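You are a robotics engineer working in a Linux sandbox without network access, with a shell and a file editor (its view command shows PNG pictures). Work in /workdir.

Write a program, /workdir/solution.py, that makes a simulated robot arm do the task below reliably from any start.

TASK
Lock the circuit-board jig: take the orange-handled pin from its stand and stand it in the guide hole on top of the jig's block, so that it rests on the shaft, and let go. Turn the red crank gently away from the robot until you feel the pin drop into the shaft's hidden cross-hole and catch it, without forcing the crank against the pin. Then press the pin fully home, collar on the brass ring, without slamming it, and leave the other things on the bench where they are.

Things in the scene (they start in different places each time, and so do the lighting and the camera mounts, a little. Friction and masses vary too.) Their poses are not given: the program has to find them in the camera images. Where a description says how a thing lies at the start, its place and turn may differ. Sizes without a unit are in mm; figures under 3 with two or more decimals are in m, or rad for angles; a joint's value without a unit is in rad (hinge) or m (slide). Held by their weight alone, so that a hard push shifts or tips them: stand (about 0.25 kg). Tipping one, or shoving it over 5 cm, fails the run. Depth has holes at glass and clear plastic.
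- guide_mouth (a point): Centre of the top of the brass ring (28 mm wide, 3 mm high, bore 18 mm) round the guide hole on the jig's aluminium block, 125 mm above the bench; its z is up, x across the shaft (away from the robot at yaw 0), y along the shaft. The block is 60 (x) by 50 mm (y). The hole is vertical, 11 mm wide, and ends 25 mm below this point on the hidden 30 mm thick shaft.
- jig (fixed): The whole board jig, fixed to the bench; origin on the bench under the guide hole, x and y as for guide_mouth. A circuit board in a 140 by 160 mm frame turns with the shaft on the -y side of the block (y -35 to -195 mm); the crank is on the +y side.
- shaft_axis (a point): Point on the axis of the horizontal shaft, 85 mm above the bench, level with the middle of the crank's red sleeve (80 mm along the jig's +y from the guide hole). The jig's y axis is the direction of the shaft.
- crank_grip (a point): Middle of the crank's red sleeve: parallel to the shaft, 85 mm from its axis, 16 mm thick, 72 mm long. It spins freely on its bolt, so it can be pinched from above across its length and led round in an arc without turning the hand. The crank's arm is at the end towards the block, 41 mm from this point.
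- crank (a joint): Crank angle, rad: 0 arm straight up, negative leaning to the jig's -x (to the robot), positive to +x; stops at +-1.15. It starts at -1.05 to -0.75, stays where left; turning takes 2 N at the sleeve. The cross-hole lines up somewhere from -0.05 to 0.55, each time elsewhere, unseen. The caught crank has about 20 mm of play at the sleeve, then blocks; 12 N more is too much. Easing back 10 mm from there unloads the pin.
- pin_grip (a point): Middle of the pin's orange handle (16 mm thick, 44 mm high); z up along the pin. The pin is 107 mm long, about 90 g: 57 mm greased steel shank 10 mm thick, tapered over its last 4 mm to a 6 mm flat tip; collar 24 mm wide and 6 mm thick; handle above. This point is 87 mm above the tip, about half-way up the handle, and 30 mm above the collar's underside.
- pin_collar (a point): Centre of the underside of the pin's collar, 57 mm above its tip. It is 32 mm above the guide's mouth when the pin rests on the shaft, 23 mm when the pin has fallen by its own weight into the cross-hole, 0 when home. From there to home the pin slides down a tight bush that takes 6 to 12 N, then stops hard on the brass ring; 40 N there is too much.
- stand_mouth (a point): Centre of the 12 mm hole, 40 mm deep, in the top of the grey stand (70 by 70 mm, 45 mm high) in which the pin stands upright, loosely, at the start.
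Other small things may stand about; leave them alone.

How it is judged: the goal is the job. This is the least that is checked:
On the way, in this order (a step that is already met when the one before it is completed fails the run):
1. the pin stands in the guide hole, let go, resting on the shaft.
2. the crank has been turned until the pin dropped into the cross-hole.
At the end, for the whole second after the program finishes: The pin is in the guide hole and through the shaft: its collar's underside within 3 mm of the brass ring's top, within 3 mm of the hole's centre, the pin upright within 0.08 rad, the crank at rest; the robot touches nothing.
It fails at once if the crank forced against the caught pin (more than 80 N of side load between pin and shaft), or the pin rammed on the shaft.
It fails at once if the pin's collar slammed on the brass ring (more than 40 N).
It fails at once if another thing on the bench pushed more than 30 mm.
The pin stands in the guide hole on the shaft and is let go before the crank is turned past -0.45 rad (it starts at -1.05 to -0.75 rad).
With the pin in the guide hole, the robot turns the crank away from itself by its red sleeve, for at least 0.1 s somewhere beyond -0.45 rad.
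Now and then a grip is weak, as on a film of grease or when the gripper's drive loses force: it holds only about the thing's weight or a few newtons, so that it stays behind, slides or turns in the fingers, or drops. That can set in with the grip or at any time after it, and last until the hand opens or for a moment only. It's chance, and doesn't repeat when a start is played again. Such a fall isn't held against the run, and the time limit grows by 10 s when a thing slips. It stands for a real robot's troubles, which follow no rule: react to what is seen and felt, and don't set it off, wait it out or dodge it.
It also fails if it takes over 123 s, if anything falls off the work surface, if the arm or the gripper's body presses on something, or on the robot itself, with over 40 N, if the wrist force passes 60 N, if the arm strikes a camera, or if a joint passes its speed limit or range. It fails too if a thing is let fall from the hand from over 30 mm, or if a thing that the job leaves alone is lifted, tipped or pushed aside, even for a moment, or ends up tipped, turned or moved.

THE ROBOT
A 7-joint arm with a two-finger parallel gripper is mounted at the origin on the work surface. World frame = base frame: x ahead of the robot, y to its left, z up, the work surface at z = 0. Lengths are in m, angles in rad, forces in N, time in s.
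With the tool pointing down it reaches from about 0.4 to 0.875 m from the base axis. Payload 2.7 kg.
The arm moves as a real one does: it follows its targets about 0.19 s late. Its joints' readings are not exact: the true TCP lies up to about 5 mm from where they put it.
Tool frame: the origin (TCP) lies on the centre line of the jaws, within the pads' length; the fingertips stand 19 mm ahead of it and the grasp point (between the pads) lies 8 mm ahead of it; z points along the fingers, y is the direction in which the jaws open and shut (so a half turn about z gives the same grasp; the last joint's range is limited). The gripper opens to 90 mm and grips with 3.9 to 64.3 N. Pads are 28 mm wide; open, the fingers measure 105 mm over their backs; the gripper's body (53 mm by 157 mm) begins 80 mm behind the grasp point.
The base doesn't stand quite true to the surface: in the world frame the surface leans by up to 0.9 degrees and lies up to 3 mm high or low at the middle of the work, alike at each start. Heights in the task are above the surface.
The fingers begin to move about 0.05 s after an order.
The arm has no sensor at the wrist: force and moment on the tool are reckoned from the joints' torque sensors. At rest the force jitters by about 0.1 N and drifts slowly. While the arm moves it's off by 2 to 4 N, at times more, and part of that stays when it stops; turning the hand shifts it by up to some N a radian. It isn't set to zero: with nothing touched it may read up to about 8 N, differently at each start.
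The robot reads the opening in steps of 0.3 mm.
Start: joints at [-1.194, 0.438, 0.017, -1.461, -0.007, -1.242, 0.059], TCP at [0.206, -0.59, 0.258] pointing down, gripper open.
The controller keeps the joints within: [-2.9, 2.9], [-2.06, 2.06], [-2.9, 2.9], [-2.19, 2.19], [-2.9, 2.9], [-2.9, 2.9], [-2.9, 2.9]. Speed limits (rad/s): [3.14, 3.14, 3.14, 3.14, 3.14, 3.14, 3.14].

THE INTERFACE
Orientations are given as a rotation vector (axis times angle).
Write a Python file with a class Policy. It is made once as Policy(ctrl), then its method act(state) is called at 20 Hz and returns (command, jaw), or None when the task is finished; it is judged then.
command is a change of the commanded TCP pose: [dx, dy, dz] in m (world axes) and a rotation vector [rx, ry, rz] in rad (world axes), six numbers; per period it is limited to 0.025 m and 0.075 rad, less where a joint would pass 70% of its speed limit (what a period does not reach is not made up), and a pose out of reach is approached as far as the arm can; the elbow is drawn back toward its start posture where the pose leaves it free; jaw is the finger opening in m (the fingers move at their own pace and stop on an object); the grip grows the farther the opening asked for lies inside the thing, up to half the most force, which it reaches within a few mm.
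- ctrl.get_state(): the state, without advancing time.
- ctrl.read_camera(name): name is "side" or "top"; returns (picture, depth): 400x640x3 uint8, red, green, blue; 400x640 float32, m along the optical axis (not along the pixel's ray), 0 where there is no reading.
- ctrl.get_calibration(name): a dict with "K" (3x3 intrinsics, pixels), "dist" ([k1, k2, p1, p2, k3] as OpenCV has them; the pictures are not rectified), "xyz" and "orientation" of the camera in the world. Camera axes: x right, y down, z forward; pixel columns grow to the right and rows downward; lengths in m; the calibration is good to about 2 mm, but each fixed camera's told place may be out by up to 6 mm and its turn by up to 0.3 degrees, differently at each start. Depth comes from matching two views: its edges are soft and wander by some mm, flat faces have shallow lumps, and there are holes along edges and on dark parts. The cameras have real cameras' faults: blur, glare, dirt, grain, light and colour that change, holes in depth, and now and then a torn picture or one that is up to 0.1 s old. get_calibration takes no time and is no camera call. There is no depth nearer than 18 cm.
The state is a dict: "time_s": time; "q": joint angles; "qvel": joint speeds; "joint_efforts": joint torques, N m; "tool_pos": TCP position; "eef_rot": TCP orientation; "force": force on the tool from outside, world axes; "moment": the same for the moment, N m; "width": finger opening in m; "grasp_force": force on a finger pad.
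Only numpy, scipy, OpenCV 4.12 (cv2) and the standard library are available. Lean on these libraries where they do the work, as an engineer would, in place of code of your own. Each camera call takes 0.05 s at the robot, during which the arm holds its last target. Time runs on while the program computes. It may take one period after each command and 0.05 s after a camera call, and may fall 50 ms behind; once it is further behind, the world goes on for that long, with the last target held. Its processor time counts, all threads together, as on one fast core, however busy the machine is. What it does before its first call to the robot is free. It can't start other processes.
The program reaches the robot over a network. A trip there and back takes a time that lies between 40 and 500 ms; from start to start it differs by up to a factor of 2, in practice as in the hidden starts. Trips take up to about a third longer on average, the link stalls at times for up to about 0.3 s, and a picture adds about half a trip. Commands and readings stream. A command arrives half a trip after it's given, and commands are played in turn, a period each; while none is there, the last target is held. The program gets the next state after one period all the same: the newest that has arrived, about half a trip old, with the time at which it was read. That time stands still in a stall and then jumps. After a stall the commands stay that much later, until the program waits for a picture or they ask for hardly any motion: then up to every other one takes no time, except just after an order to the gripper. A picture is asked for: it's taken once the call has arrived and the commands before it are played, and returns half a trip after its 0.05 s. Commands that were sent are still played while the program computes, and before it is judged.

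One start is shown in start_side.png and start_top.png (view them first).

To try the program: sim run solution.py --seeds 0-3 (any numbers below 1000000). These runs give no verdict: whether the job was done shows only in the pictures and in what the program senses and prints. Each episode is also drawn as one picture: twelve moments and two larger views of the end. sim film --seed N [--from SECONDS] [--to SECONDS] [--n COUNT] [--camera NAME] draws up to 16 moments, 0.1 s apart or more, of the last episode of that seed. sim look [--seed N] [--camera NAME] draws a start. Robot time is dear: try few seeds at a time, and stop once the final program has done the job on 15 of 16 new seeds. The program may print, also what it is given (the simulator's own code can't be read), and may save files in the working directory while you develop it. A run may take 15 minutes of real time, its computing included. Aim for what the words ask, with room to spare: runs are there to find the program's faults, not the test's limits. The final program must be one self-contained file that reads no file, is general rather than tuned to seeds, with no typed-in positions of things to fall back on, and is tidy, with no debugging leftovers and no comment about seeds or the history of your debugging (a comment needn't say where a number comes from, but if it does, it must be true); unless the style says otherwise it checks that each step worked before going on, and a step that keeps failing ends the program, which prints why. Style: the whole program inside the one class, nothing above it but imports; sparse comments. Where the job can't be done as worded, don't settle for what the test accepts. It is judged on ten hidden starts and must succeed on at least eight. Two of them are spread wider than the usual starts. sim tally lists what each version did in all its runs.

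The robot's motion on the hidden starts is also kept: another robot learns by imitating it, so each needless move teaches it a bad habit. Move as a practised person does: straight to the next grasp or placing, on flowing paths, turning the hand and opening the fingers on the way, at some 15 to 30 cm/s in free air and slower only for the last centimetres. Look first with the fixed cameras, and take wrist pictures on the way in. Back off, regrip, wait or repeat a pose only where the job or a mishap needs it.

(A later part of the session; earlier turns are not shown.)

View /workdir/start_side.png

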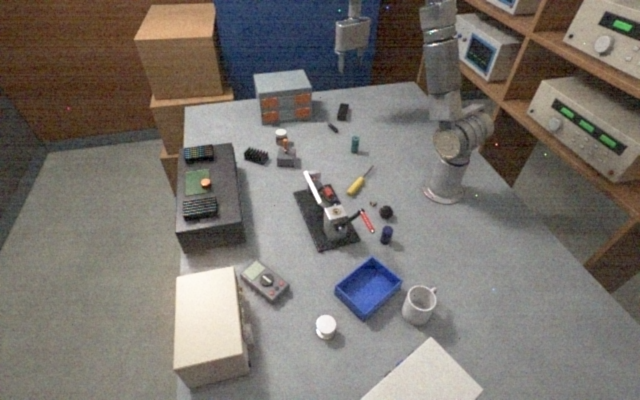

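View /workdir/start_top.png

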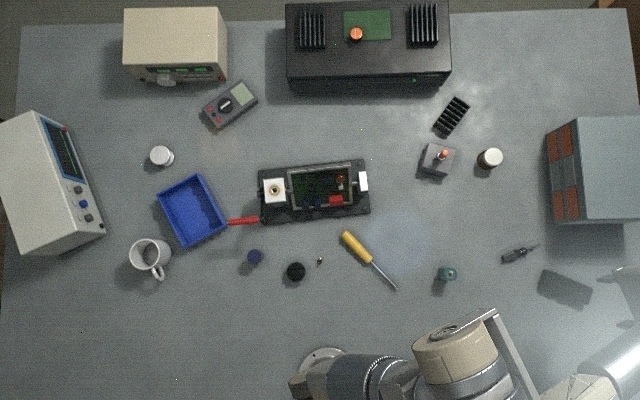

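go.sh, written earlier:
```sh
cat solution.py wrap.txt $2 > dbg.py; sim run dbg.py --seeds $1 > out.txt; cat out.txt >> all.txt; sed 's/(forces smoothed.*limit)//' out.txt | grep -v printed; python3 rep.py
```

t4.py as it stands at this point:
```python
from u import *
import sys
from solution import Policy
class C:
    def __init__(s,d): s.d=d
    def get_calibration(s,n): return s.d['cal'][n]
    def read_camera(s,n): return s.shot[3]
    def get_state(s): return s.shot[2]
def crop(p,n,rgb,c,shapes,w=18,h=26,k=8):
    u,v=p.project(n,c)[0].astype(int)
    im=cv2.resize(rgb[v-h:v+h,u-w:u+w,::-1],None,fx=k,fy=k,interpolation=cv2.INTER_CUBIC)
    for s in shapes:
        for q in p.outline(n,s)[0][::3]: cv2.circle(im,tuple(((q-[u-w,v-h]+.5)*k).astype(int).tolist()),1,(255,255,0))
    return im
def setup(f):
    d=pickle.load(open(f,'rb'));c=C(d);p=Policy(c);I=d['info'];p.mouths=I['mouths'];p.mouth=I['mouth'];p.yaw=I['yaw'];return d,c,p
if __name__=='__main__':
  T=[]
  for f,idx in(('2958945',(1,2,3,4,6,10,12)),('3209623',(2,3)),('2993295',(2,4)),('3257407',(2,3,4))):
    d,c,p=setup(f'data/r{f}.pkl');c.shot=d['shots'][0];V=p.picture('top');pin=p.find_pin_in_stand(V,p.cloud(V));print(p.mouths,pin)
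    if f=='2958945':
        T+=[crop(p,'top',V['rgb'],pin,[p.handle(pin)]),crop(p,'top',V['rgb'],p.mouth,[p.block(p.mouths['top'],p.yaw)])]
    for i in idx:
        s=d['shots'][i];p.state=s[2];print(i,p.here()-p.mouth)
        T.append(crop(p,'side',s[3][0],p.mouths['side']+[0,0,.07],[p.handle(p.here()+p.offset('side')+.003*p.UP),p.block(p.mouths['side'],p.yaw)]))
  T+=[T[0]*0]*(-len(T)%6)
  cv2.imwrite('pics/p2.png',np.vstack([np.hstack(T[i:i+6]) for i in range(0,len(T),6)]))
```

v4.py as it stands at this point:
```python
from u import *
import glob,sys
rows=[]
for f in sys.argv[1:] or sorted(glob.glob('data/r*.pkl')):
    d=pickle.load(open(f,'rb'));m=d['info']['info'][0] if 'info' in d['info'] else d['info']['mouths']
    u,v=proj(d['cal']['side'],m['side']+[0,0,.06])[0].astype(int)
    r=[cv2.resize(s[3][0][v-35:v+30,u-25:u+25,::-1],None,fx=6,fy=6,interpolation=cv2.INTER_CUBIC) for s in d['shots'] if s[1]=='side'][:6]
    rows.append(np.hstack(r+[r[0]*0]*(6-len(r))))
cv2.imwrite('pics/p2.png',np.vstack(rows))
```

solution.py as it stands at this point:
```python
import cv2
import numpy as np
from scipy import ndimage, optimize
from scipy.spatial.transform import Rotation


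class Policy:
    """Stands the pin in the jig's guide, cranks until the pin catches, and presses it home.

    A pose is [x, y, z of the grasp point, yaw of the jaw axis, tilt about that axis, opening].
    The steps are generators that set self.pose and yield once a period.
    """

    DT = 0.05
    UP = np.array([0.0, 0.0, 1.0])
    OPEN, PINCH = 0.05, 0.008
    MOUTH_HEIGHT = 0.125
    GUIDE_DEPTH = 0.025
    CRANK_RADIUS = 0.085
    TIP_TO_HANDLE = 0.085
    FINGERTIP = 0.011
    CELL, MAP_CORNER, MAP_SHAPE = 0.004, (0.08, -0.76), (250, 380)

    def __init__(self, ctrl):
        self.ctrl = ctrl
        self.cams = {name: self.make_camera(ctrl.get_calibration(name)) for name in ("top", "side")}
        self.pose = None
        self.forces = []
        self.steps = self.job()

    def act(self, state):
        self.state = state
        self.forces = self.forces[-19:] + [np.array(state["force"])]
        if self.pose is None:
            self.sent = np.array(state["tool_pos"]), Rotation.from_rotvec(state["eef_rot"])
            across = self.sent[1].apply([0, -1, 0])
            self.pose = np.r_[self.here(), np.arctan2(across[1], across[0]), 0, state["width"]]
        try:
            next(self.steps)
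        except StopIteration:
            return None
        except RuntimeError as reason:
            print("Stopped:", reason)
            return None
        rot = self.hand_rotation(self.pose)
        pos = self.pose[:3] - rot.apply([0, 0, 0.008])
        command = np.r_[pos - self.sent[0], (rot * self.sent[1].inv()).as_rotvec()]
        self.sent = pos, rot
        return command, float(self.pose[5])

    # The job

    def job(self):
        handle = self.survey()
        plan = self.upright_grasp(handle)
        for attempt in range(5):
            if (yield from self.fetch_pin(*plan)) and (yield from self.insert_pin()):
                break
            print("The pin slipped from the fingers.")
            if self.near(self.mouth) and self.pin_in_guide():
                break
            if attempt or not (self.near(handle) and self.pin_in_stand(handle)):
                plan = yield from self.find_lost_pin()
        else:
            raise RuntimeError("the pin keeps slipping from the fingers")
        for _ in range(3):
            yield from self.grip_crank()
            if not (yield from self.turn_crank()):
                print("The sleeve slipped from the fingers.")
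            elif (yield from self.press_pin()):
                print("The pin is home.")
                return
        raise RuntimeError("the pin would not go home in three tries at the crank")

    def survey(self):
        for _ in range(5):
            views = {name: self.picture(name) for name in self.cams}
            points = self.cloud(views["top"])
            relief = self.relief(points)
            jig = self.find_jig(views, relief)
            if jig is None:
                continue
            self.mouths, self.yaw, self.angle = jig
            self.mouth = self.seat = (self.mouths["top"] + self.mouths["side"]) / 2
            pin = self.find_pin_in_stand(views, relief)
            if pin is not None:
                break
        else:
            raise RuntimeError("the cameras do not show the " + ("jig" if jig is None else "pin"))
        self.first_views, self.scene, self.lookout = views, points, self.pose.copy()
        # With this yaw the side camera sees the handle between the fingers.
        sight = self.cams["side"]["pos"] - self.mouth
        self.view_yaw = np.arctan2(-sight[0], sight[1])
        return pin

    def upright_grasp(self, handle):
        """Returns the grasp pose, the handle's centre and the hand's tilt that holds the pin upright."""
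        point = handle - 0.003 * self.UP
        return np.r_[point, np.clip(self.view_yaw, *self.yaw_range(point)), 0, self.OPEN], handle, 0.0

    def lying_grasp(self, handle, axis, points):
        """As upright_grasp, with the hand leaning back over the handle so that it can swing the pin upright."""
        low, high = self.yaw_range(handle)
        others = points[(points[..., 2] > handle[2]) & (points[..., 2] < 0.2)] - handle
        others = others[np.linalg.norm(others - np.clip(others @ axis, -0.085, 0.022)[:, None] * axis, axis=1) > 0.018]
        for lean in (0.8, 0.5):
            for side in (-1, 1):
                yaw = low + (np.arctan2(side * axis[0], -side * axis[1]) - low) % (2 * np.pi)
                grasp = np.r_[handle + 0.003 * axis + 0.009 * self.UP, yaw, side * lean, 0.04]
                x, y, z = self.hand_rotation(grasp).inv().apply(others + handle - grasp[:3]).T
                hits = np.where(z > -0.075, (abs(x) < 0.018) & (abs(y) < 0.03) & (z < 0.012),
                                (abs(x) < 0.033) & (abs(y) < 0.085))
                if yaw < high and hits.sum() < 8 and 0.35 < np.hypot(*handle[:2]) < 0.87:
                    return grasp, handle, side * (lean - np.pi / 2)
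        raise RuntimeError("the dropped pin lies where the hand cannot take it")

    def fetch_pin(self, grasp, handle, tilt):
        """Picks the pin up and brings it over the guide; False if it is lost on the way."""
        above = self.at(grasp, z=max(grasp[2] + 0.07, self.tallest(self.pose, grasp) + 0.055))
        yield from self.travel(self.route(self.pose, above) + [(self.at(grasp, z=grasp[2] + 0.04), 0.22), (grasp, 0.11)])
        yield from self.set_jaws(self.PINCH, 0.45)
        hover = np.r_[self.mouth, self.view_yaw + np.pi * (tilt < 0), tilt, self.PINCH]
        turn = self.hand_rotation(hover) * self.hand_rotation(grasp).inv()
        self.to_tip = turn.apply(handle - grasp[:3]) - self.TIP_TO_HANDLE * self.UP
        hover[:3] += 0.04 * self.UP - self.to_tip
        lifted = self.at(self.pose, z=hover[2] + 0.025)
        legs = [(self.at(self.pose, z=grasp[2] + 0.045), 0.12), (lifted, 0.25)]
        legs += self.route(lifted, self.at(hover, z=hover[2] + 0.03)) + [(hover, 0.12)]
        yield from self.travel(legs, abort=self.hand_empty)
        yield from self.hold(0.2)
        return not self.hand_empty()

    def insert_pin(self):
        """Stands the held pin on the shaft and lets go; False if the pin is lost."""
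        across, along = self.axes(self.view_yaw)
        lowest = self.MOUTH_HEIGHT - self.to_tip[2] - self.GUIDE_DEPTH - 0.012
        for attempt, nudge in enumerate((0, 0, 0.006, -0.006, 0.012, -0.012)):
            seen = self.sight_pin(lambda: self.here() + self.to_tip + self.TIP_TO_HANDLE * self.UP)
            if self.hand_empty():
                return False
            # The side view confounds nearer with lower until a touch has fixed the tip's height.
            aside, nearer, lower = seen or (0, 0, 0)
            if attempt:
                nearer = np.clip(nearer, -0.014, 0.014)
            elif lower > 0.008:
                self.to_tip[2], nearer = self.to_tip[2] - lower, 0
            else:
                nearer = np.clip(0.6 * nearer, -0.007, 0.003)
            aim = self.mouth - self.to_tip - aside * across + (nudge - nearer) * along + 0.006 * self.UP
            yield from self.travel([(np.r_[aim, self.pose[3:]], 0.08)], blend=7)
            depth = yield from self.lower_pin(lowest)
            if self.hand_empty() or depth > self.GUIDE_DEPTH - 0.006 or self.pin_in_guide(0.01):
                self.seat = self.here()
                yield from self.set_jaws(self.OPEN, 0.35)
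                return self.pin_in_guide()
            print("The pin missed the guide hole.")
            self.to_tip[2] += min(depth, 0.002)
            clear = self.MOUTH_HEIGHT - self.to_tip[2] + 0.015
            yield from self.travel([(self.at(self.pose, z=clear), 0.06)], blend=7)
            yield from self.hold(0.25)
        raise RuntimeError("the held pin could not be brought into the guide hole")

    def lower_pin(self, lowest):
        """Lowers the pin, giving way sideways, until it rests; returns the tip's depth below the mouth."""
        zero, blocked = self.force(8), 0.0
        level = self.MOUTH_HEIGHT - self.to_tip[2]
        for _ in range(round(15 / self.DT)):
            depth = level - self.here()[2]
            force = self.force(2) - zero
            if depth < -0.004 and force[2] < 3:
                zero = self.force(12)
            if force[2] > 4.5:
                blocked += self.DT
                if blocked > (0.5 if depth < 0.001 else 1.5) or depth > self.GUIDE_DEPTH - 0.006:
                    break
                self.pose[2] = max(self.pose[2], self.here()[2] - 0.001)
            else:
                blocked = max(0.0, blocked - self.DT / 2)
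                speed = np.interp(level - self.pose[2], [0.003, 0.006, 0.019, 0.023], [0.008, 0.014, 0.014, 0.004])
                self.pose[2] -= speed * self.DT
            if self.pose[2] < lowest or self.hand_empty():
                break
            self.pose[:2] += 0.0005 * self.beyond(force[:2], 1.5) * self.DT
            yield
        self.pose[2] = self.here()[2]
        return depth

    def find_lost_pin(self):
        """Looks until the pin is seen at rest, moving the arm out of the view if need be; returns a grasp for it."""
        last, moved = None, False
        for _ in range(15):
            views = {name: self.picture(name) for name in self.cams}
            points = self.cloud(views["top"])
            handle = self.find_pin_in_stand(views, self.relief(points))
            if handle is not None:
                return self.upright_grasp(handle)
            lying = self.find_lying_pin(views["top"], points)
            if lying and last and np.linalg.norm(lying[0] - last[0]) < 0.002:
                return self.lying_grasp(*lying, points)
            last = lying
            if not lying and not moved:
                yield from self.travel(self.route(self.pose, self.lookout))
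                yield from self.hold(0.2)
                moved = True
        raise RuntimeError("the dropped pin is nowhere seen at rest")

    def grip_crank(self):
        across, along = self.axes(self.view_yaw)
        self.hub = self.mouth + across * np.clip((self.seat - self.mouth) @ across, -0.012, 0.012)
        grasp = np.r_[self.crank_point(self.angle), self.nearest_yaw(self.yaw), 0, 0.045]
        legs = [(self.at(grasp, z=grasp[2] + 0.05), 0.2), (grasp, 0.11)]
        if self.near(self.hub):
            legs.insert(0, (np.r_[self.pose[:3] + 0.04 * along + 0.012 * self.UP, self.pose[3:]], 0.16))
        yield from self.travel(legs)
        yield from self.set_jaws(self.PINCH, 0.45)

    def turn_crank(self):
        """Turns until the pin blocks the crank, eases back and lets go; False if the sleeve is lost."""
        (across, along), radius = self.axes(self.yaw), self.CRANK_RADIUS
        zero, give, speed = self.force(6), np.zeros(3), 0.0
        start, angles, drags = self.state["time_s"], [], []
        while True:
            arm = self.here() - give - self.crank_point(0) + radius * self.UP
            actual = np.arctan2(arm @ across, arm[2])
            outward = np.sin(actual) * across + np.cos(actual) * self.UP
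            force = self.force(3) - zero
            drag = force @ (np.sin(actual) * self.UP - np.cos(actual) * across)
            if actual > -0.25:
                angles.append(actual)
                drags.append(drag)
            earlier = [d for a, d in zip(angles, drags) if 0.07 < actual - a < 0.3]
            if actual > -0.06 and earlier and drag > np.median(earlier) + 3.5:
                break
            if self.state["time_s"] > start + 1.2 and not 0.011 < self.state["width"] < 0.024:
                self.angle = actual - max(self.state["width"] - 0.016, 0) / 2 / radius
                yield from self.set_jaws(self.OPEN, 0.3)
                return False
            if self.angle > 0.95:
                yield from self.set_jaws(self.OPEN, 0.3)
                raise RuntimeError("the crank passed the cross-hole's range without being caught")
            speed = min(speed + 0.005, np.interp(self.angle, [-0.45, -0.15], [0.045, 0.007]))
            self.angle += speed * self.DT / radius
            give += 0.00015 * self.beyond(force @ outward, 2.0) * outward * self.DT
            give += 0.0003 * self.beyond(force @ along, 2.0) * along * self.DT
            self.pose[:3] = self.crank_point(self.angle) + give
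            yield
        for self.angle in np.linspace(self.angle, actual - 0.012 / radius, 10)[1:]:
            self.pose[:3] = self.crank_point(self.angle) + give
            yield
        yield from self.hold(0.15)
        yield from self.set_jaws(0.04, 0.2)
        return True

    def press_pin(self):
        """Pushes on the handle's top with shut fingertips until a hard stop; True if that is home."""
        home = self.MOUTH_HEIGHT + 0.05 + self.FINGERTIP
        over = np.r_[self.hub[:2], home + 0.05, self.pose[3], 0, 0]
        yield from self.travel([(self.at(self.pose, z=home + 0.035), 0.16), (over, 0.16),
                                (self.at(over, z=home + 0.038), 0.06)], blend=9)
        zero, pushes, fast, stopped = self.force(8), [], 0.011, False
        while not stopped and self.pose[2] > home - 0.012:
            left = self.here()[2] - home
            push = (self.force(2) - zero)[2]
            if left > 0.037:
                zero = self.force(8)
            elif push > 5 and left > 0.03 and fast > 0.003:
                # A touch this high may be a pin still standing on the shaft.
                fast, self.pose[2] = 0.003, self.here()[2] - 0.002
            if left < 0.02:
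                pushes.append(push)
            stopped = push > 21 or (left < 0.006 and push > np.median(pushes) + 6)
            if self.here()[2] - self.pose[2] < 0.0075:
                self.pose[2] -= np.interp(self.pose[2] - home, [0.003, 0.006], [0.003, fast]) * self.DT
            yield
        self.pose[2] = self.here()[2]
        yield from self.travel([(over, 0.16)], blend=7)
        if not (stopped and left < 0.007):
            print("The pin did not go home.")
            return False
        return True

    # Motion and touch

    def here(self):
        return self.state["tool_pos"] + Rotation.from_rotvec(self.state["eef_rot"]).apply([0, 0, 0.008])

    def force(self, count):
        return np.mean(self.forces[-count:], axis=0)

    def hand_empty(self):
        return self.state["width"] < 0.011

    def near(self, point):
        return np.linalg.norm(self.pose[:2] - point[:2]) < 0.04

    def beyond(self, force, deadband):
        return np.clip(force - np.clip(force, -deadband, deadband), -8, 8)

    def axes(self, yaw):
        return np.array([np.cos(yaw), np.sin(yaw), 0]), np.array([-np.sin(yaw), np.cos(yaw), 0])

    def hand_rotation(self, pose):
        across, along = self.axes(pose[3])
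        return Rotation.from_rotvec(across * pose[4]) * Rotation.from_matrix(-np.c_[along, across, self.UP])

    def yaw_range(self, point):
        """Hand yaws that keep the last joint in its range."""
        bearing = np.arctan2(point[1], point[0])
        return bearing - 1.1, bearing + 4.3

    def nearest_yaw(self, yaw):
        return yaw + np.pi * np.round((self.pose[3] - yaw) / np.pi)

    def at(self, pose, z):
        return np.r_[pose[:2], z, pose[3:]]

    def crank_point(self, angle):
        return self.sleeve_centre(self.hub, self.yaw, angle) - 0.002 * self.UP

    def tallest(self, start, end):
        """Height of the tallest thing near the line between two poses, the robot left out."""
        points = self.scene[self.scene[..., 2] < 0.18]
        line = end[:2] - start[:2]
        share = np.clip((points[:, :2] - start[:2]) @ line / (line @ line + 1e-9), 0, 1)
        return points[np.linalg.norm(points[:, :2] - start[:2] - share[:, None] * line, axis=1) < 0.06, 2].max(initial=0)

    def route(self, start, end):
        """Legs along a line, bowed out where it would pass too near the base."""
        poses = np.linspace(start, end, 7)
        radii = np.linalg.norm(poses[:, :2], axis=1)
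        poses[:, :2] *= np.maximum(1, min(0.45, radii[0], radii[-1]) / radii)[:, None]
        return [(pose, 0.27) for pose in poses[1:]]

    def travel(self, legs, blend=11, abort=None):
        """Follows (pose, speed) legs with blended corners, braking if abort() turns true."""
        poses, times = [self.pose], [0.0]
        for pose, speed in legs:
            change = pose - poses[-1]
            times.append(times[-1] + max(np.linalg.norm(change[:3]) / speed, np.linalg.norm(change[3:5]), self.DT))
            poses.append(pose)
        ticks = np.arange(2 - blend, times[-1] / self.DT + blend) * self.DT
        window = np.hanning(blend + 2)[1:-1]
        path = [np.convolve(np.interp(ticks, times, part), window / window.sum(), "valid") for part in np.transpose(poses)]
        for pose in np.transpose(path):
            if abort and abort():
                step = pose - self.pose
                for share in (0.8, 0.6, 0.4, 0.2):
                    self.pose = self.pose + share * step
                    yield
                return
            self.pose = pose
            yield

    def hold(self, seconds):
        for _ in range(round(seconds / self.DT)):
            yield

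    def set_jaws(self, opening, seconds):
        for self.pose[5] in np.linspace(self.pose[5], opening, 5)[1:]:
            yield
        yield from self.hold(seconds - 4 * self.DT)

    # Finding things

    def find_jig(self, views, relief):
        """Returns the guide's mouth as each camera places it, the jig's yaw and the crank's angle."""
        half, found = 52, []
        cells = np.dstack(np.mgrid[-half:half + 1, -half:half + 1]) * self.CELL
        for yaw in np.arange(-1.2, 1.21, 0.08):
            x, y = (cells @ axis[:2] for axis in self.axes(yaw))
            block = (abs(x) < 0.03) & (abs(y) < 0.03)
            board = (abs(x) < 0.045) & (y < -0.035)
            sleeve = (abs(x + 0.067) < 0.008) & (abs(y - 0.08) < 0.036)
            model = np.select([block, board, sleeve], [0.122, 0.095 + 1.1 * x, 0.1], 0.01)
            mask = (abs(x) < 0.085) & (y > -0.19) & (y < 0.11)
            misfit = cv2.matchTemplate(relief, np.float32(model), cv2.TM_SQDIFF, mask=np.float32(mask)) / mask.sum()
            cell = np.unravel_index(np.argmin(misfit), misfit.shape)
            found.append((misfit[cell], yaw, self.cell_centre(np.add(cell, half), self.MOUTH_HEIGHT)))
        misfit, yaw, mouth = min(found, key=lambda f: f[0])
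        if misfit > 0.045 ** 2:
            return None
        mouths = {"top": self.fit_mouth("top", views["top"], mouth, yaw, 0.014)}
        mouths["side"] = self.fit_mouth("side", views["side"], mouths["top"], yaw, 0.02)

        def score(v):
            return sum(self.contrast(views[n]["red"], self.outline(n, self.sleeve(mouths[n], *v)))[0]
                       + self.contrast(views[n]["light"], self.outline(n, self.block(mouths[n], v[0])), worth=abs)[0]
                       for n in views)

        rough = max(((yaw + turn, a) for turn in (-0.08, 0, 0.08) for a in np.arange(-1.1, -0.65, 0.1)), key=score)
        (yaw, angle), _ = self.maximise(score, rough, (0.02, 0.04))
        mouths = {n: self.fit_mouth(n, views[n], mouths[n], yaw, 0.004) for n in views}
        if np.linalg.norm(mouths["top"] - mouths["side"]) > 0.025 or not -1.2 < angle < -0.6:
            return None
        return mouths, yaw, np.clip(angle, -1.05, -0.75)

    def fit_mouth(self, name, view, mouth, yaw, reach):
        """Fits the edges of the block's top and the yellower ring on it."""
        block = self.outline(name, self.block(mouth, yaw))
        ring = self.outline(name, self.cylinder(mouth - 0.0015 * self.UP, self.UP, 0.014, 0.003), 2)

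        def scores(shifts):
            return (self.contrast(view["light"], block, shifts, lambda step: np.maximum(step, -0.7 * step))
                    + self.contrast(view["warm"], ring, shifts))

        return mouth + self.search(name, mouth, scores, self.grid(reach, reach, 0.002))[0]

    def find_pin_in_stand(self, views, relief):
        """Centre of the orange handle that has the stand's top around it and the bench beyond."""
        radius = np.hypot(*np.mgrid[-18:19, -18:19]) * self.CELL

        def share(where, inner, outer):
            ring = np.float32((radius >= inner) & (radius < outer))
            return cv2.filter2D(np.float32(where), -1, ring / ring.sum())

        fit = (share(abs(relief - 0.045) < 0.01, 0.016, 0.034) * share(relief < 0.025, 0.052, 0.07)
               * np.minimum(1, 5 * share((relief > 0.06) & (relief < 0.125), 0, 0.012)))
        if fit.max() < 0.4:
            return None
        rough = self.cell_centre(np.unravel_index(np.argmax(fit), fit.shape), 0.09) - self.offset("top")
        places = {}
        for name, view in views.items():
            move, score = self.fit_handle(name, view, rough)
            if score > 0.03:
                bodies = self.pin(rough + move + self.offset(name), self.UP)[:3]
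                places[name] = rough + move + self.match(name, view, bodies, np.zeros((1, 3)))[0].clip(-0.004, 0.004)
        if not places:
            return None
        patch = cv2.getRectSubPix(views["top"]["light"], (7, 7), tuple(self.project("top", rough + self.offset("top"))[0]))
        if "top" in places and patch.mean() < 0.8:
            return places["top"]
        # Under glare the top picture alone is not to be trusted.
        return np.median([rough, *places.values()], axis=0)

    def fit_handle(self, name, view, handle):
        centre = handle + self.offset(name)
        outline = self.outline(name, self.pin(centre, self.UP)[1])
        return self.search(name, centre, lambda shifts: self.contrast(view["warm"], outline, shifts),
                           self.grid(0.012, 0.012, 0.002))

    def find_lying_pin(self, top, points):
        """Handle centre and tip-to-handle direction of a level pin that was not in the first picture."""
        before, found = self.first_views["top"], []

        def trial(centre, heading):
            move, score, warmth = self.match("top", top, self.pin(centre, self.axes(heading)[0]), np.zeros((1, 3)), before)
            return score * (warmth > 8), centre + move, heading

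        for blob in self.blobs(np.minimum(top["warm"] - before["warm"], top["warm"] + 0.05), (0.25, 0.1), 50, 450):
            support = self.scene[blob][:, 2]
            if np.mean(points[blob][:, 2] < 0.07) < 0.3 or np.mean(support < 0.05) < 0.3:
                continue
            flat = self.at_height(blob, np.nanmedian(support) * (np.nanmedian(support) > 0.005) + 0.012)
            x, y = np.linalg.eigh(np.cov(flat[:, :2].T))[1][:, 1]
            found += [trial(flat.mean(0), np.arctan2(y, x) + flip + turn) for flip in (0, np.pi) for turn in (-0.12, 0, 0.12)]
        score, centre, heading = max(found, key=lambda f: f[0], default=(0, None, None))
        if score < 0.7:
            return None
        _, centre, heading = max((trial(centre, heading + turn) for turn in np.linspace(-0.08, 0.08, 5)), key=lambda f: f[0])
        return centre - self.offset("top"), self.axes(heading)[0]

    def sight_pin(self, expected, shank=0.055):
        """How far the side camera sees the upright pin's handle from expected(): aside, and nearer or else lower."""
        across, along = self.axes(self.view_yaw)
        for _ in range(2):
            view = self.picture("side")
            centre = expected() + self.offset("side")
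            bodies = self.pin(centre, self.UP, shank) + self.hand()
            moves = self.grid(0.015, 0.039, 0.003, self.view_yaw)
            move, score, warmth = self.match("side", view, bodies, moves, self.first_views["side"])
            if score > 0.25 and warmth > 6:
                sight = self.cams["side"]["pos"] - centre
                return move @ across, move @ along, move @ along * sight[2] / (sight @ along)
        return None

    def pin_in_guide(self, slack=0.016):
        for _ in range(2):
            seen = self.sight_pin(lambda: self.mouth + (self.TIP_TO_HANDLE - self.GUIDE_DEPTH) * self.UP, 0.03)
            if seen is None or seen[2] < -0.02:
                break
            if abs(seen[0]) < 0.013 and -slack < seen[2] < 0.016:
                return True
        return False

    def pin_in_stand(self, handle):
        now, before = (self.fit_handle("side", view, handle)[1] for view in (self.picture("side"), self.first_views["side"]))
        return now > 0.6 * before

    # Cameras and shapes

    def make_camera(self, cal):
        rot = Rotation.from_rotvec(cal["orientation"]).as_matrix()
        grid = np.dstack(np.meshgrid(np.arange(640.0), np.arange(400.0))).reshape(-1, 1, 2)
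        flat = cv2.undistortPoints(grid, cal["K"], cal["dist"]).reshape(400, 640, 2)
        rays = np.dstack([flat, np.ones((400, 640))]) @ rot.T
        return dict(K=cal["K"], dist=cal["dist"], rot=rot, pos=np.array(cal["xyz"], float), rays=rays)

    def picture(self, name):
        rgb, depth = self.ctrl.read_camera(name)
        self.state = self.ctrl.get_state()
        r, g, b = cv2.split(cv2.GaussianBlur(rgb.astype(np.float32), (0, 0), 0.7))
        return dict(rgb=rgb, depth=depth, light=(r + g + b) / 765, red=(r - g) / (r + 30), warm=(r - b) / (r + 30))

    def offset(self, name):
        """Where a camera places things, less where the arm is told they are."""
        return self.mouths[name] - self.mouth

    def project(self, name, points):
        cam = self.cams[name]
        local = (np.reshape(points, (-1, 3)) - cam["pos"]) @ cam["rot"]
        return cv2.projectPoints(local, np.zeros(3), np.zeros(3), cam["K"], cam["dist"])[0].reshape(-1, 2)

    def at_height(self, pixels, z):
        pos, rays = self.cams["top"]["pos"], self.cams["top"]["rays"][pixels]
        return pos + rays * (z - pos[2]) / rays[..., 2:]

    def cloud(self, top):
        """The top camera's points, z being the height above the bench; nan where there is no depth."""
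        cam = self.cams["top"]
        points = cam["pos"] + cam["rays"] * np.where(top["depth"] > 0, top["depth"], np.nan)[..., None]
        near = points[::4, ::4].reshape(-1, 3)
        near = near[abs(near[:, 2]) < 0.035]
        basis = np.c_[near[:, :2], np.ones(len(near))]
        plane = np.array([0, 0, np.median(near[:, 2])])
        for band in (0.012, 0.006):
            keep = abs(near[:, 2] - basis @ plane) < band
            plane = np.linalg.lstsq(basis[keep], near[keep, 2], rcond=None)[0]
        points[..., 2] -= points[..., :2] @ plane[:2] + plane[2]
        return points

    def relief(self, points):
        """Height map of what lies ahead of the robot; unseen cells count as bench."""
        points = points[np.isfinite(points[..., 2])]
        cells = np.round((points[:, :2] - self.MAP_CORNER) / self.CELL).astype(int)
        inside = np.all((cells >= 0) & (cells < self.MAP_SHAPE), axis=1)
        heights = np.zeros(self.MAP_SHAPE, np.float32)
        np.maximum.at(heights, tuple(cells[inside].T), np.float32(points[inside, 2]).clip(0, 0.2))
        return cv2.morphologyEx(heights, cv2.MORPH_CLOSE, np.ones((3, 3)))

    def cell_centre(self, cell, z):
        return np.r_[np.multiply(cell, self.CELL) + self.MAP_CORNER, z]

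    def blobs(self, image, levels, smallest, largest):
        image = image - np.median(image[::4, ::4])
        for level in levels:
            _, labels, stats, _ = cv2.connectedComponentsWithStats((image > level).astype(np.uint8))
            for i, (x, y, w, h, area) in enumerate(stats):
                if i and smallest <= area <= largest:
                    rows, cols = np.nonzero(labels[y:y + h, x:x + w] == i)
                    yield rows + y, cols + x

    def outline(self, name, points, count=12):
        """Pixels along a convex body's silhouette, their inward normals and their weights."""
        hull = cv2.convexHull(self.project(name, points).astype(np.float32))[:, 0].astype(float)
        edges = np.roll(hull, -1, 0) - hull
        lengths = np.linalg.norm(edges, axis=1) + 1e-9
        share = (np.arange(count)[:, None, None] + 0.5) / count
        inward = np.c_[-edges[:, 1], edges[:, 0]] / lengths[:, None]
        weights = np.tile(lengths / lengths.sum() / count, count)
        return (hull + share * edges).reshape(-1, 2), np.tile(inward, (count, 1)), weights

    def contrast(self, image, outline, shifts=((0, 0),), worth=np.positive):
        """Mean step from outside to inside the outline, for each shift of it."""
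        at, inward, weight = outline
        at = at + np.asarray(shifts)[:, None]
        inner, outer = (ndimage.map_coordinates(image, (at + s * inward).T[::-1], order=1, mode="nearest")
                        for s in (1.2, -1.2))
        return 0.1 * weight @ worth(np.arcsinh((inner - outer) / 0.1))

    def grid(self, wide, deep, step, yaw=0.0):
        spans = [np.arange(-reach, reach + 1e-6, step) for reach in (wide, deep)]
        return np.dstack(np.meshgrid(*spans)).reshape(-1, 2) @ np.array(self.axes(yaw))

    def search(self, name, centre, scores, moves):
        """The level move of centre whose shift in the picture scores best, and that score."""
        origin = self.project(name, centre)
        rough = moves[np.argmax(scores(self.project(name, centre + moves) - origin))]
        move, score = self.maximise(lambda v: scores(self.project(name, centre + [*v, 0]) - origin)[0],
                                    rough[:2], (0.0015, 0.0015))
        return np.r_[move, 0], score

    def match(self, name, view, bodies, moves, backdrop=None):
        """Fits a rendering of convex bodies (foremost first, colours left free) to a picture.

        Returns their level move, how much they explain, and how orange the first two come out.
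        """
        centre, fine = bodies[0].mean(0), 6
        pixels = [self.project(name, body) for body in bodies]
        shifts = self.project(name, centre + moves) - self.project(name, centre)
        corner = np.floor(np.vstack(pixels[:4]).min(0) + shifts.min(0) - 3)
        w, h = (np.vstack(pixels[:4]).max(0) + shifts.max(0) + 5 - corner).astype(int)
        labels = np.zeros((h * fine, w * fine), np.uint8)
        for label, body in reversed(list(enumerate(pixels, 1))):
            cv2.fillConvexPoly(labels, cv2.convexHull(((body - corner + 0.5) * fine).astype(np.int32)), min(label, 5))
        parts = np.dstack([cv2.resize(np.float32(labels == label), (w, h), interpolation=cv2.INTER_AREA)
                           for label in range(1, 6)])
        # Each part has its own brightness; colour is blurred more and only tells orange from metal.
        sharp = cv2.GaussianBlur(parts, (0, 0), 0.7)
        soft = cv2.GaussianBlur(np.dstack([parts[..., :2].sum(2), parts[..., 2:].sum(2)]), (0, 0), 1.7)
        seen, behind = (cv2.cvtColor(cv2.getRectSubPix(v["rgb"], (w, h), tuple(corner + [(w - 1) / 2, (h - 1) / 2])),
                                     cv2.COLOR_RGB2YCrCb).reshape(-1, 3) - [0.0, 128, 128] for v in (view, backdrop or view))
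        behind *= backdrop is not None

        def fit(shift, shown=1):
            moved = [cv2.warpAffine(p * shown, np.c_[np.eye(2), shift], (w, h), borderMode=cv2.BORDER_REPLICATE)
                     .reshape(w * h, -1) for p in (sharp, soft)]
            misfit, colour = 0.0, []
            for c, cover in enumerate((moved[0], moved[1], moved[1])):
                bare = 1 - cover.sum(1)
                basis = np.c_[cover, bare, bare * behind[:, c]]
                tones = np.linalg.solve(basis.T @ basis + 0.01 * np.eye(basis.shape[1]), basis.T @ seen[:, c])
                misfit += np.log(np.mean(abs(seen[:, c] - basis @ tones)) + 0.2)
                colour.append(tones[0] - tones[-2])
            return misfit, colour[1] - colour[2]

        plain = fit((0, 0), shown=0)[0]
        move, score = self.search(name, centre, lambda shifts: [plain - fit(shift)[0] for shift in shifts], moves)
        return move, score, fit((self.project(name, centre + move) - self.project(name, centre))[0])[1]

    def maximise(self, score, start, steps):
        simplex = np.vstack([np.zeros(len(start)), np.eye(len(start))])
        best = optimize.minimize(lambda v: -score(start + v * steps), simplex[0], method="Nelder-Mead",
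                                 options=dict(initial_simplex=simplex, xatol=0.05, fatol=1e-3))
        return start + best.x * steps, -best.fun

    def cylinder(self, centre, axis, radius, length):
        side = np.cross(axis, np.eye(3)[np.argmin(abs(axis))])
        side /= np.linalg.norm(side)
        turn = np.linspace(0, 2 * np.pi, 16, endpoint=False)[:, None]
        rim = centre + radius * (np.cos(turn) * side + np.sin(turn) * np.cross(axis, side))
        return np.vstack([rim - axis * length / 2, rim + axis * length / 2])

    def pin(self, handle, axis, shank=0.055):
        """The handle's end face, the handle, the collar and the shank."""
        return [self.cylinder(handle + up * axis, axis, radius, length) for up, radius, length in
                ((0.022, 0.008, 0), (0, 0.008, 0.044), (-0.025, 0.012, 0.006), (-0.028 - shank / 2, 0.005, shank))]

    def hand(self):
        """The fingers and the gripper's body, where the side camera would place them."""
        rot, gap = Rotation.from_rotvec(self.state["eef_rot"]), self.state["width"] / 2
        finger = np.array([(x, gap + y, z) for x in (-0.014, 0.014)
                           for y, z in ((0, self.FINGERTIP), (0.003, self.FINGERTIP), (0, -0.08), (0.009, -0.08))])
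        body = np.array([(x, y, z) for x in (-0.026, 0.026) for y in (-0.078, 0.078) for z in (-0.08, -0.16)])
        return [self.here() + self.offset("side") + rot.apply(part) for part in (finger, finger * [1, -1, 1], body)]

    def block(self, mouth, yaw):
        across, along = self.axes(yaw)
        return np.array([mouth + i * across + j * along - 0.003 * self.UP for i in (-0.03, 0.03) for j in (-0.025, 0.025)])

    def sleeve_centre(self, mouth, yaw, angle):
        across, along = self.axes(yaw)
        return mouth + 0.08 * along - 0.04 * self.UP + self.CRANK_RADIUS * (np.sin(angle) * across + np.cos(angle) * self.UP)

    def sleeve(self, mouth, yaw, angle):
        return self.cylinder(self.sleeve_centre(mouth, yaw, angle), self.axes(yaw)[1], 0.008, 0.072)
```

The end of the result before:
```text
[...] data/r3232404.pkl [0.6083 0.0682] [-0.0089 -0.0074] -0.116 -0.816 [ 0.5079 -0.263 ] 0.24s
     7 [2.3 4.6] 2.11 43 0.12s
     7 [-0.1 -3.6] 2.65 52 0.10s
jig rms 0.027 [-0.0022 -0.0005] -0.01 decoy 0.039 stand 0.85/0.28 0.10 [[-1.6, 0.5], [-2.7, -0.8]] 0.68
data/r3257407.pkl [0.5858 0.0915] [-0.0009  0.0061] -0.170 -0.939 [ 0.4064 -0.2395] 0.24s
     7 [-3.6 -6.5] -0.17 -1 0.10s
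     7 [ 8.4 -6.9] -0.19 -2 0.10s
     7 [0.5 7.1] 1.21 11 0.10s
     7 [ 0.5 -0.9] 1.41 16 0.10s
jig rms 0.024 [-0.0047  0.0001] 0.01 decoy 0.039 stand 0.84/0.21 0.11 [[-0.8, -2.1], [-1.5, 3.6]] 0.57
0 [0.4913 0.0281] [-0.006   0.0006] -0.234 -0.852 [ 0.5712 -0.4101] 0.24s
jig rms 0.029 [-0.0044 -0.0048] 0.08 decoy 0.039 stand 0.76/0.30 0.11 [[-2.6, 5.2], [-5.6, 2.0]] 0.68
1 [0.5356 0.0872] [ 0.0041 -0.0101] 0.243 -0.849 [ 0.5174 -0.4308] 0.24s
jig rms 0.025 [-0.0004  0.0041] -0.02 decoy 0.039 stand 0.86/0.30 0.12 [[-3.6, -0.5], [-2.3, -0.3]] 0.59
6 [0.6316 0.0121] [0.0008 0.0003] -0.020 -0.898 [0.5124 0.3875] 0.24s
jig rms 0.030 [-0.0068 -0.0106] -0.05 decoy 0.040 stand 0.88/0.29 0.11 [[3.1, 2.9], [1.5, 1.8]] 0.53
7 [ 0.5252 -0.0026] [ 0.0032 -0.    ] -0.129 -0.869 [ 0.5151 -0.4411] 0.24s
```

```bash
cd /workdir; python3 - <<'E'
s=open('solution.py').read()
s=s.replace('''            mask = (abs(x) < 0.085) & (y > -0.19) & (y < 0.11)
''','''            # The board's upper edge and the crank's arm shift with the crank's angle.
            shifting = ((abs(x - 0.047) < 0.016) & (y < -0.025)) | ((abs(y - 0.037) < 0.013) & (x < 0.02))
            mask = (abs(x) < 0.085) & (y > -0.19) & (y < 0.09) & ~shifting
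''').replace("misfit > 0.045 ** 2","misfit > 0.033 ** 2").replace("mouth, yaw, 0.014)}","mouth, yaw, 0.016)}").replace("if fit.max() < 0.4:","if fit.max() < 0.45:").replace("(0, 0, 0.006, -0.006, 0.012, -0.012)","(0, 0, 0.006, -0.006, 0.012, -0.012)").replace("np.clip(0.6 * nearer,","np.clip(0.5 * nearer,")
open('solution.py','w').write(s)
E
export OMP_NUM_THREADS=1 OPENBLAS_NUM_THREADS=1; python3 t5.py | grep jig | cut -c1-60; cp data/r*.pkl data/old/ -n; bash go.sh 11,14,15,16
```

```text
jig rms 0.018 [-0.0041 -0.004 ] 0.03 decoy 0.036 stand 0.73/
jig rms 0.019 [-0.0031 -0.0015] -0.01 decoy 0.036 stand 0.77
jig rms 0.020 [-0.0012  0.0028] 0.04 decoy 0.034 stand 0.84/
jig rms 0.021 [-0.0032 -0.0008] 0.06 decoy 0.034 stand 0.88/
jig rms 0.021 [ 0.0027 -0.0002] -0.05 decoy 0.036 stand 0.89
jig rms 0.021 [-0.005  -0.0009] 0.08 decoy 0.035 stand 0.83/
jig rms 0.018 [-0.0039  0.0018] 0.06 decoy 0.037 stand 0.86/
jig rms 0.024 [-0.0058 -0.0038] 0.07 decoy 0.035 stand 0.77/
jig rms 0.022 [-0.0037 -0.0038] 0.04 decoy 0.036 stand 0.83/
jig rms 0.019 [-0.0022 -0.0045] -0.01 decoy 0.035 stand 0.85
jig rms 0.018 [-0.0047 -0.0039] 0.01 decoy 0.035 stand 0.84/
jig rms 0.019 [-0.0044 -0.0007] 0.08 decoy 0.034 stand 0.76/
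jig rms 0.020 [-0.0004  0.0001] 0.06 decoy 0.036 stand 0.86/
jig rms 0.022 [-0.0028 -0.0026] 0.03 decoy 0.036 stand 0.88/
seed 11: ran (49.56 s, 0.78 s of it while the program computed)
  peaks : {'wrist_N': 31.0, 'joint_speed': 0.24}
    t11.2 [-0.5  0.9] 1.75 31 | t15.8 [ -2.2 -21.8] 1.66 32 | t16.4 [ -2.3 -22.3] 1.70 34 | The pin missed the guide hole.
    t18.0 [-0.9 -1.7] 2.63 21 | t23.0 [ 0.9 -2.2] 2.29 34 | The pin is home.
    data/r2958945.pkl
seed 14: ran (36.35 s, 0.51 s of it while the program computed)
  peaks : {'wrist_N': 22.39, 'joint_speed': 0.25}
    t8.9 [-0.3  5.3] 2.87 39 | t14.7 [ 0.1 -2.5] 2.66 49 | The pin is home.
    data/r3201558.pkl
seed 15: ran (43.12 s, 1.73 s of it while the program computed)
  peaks : {'wrist_N': 27.36, 'joint_speed': 0.25}
    t9.2 [-3.7  2.3] 1.85 8 | t13.8 [ -6.  -31.6] 0.67 9 | The pin missed the guide hole.
    t15.2 [-1.9  4. ] 1.73 7 | t19.2 [ -9.1 -34.4] 0.65 10 | The pin missed the guide hole.
    t20.5 [-1.2  7.1] 1.72 5 | t21.1 [-0.4  6.8] 1.69 4 | t24.1 [ -5.6 -18.7] 0.57 7 | t24.6 [ -5.7 -19.4] 0.55 7 | The pin missed the guide hole.
    t26.0 [-2.7  3.1] 1.72 8 | t28.7 [ -8.5 -42.9] 0.78 12 | The pin missed the guide hole.
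    t30.0 [-0.7  7.9] 1.67 5 | t30.6 [-1.7  8. ] 1.72 5 | t34.9 [ 1.2 10.5] 0.56 0 | t35.4 [ 1.7 10.8] 0.64 1 | The pin missed the guide hole.
    t36.9 [-2.7  2.8] 1.48 8 | t40.1 [ 1.8 14.6] 0.54 -1 | t40.6 [ 5.6 19.4] 0.56 -1 | The pin missed the guide hole.
    Stopped: the held pin could not be brought into the guide hole
    data/r2963792.pkl
seed 16: ran (37.01 s, 0.54 s of it while the program computed)
  peaks : {'wrist_N': 22.19, 'joint_speed': 0.28}
    t8.4 [1.7 1.7] 2.27 39 | t14.3 [ 0.3 -6.4] 1.90 43 | The pin is home.
    data/r2998865.pkl
seed 11 drawn, picture: /workdir/pics/film_28_11.png
seed 14 drawn, picture: /workdir/pics/film_28_14.png
seed 15 drawn, picture: /workdir/pics/film_28_15.png
seed 16 drawn, picture: /workdir/pics/film_28_16.png
4 run
Traceback (most recent call last):
  File "/workdir/rep.py", line 12, in <module>
    if K: F=np.array([l[1]['force'] for l in K]);F-=F[:15].mean(0);o+=' | seat left %.1f side %.1f adm %s'%(K[-1][3]['left']*1e3,np.linalg.norm(F[:,:2],axis=1).max(),((K[-1][2]-K[0][2])[:2]*1e3).round(1))
                                                                                                            ~~~~~~~~^^^^^^^^
KeyError: 'left'
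```

```bash
cd /workdir; sed -i "s/seat left %.1f/seat depth %.1f/; s/K\[-1\]\[3\]\['left'\]/K[-1][3]['depth']/" rep.py; python3 rep.py; cat > t7.py <<'E'
from t4 import *
import itertools
T=[]
for f in sys.argv[1:]:
    d,c,p=setup(f'data/r{f}.pkl');V={}
    for c.shot in d['shots'][:2]: V[c.shot[1]]=p.picture(c.shot[1])
    pin=p.find_pin_in_stand(V,p.relief(p.cloud(V['top'])));m=p.mouths;U=p.UP;print(m,pin)
    for n in V: T+=[crop(p,n,V[n]['rgb'],pin+p.offset(n),p.pin(pin+p.offset(n),U)[1:2],14,24,9),crop(p,n,V[n]['rgb'],m[n],[p.block(m[n],p.yaw),p.cylinder(m[n],U,.014,0)],14,24,9)]
    last=-9;k=0
    for s in d['shots'][2:]:
        if s[0]==last or k>=(3 if f==sys.argv[1] and len(sys.argv)>2 else 10): continue
        last=s[0];p.state=s[2];k+=1
        T.append(crop(p,'side',s[3][0],m['side']+.065*U,p.pin(p.here()+p.offset('side')+.003*U,U)[1::2],14,24,9))
    for k,g in itertools.groupby(d['log'],key=lambda l:l[0]):
        if k.endswith('lower_pin'):
            g=list(g);f0=np.mean([l[1]['force'] for l in g[:15]],0)
            print('try aim',((g[0][2][:2]-p.mouth[:2])*1e3).round(1))
            for l in g[-22::4]: print('   ',((l[1]['tool_pos']-p.mouth)*1e3).round(1),(l[1]['force']-f0).round(1),(l[1]['moment']-g[10][1]['moment']).round(2))
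T=[cv2.normalize(t,None,0,255,cv2.NORM_MINMAX) for t in T]
T+=[T[0]*0]*(-len(T)%7)
cv2.imwrite('pics/p2.png',np.vstack([np.hstack(T[i:i+7]) for i in range(0,len(T),7)]))
E
python3 t7.py 2958945 2963792
```

View /workdir/pics/p2.png

```text
seed 11 yaw 0.26 weak 0 | seat depth 22.2 side 7.4 adm [-3.1  2. ] | catch 0.73 extra 5.7 | home left 4.0 push 13.3
seed 14 yaw 0.20 weak 0 | seat depth 24.1 side 5.8 adm [-2.8  1.5] | catch 0.28 extra 6.4 | home left 3.5 push 17.0
seed 15 yaw -0.22 weak 0 | seat depth 0.3 side 5.9 adm [ -4.3 -12.9]
seed 16 yaw -0.08 weak 0 | seat depth 24.2 side 4.9 adm [ 0.5 -1.5] | catch 0.40 extra 6.0 | home left 3.5 push 18.0
{'top': array([ 0.5706, -0.0642,  0.125 ]), 'side': array([ 0.5829, -0.0706,  0.125 ])} [0.5501 0.4128 0.09  ]
try aim [ 0.5 -0.5]
    [ 2.5 -1.7 87.1] [-5.1  2.2 24.9] [ 0.36  1.09 -0.04]
    [ 2.5 -1.9 87.1] [-5.   2.3 26.6] [ 0.39  0.98 -0.03]
    [ 2.2 -1.8 87.1] [-2.8  1.8 26.2] [ 0.3   0.43 -0.03]
    [ 2.3 -1.8 87.1] [-2.9  1.8 27.1] [ 0.28  0.46 -0.03]
    [ 2.3 -1.8 87. ] [-3.2  2.  27.8] [ 0.29  0.54 -0.02]
    [ 2.3 -1.8 87. ] [-3.3  1.9 28.1] [ 0.29  0.57 -0.03]
try aim [0.9 1.7]
    [ 0.2  1.  75.3] [-7.3 -0.9  2.4] [-0.25  1.38 -0.06]
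    [ 0.1  1.  72.7] [-6.5  0.1  2.9] [-0.32  1.32 -0.02]
    [-0.1  1.  69.6] [-6.  -0.9  3. ] [-0.33  1.29 -0.01]
    [-0.3  1.  67.4] [-6.4 -0.6  2.1] [-0.31  1.14 -0.05]
    [-0.4  1.  66.5] [-5.5 -0.3  2.1] [-0.31  0.98 -0.03]
    [-0.6  1.  65.8] [-5.4 -0.1  3.9] [-0.25  0.83 -0.06]
{'top': array([0.5161, 0.0529, 0.125 ]), 'side': array([0.514 , 0.0522, 0.125 ])} [0.5041 0.2452 0.09  ]
try aim [ 3.9 -1.6]
    [ 5.5 -2.2 86.1] [-5.1 -2.1 26.2] [ 0.1   1.09 -0.25]
    [ 5.7 -2.3 86.1] [-5.4 -1.6 29. ] [ 0.02  1.21 -0.21]
    [ 5.3 -2.3 86.1] [-2.8 -1.9 27. ] [ 0.08  0.48 -0.18]
    [ 5.2 -2.3 86.1] [-2.2 -2.2 26.1] [ 0.13  0.38 -0.17]
    [ 5.2 -2.3 86.1] [-2.  -2.1 25.8] [ 0.11  0.36 -0.17]
    [ 5.2 -2.3 86.1] [-2.  -2.2 25.5] [ 0.12  0.33 -0.17]
try aim [ 1.9 -4. ]
    [ 3.1 -4.5 86.4] [-4.8  0.2 22.3] [ 0.23  1.19 -0.22]
    [ 3.1 -4.5 86.4] [-4.6  0.2 21.7] [ 0.2   1.24 -0.2 ]
    [ 2.9 -4.5 86.4] [-3.9  0.5 21.2] [ 0.15  1.   -0.17]
    [ 2.9 -4.5 86.4] [-3.6  0.5 21.5] [ 0.1   0.93 -0.16]
    [ 2.9 -4.6 86.4] [-3.7  0.9 21.7] [ 0.14  0.92 -0.19]
    [ 2.8 -5.1 86.4] [-4.1  1.5 21.2] [ 0.27  0.99 -0.18]
try aim [1.4 5.8]
    [ 1.6  5.1 91.3] [0.4 0.1 0.2] [-0.02  0.11  0.12]
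    [ 1.5  5.2 90. ] [0.1 0.5 1.1] [-0.19  0.01  0.1 ]
    [ 1.7  5.3 88.2] [-0.6  0.1  1.5] [-0.42 -0.23 -0.03]
    [ 2.   5.3 87.3] [-0.8 -0.3  7.3] [-0.72 -0.09  0.02]
    [ 2.6  5.5 87.1] [-2.5 -0.6 14. ] [-0.67  0.44 -0.02]
    [ 2.8  5.7 87. ] [-4.4  0.1 21.8] [-0.59  0.78 -0.06]
try aim [ 1.4 -9. ]
    [ 1.9 -8.6 95.7] [ 0.1 -0.8  0.5] [0. 0. 0.]
    [ 1.6 -9.3 92.5] [ 0.2 -0.1  0.6] [-0.1  -0.02  0.04]
    [ 1.5 -9.5 90.6] [-0.4  0.7  1.3] [-0.26 -0.13 -0.02]
    [ 1.6 -9.6 90. ] [-1.2  1.1  5.3] [-0.25  0.06 -0.02]
    [ 2.  -9.7 89.5] [-2.8  1.  12.7] [-0.24  0.38 -0.09]
    [ 2.7 -9.7 89.4] [-3.9  1.1 20.6] [-0.26  0.85 -0.05]
try aim [ 2.7 11.7]
    [ 4.1 12.8 87.2] [ 0.   2.1 12.8] [-0.09  0.41  0.24]
    [ 4.1 12.9 87.2] [ 0.1  1.9 13. ] [-0.21  0.37  0.23]
    [ 4.1 13.  87.2] [ 0.1  1.3 12.7] [-0.26  0.3   0.18]
    [ 4.1 13.1 87.2] [ 0.2  0.8 12.4] [-0.27  0.29  0.19]
    [ 4.1 13.1 87.2] [ 0.2  0.4 12.5] [-0.3   0.26  0.16]
    [ 4.1 13.1 87.2] [ 0.1  0.4 12.6] [-0.36  0.2   0.15]
try aim [  0.  -14.5]
    [  0.2 -15.3  93.8] [ 0.1  0.2 -0.2] [-0.02 -0.05 -0.04]
    [  0.1 -15.7  90.7] [-1.3  0.9  0.7] [-0.23 -0.27 -0.19]
    [  0.  -15.9  88.5] [-1.1  1.1 -0.3] [-0.14 -0.2  -0.16]
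    [  0.3 -16.1  87.3] [-1.4  1.6  6.8] [-0.24  0.19 -0.03]
    [  0.9 -16.2  87.2] [-3.4  1.4 15.9] [-0.17  0.67 -0.11]
    [  1.1 -16.3  87.1] [-4.9  1.9 23.5] [-0.23  1.13 -0.09]
```

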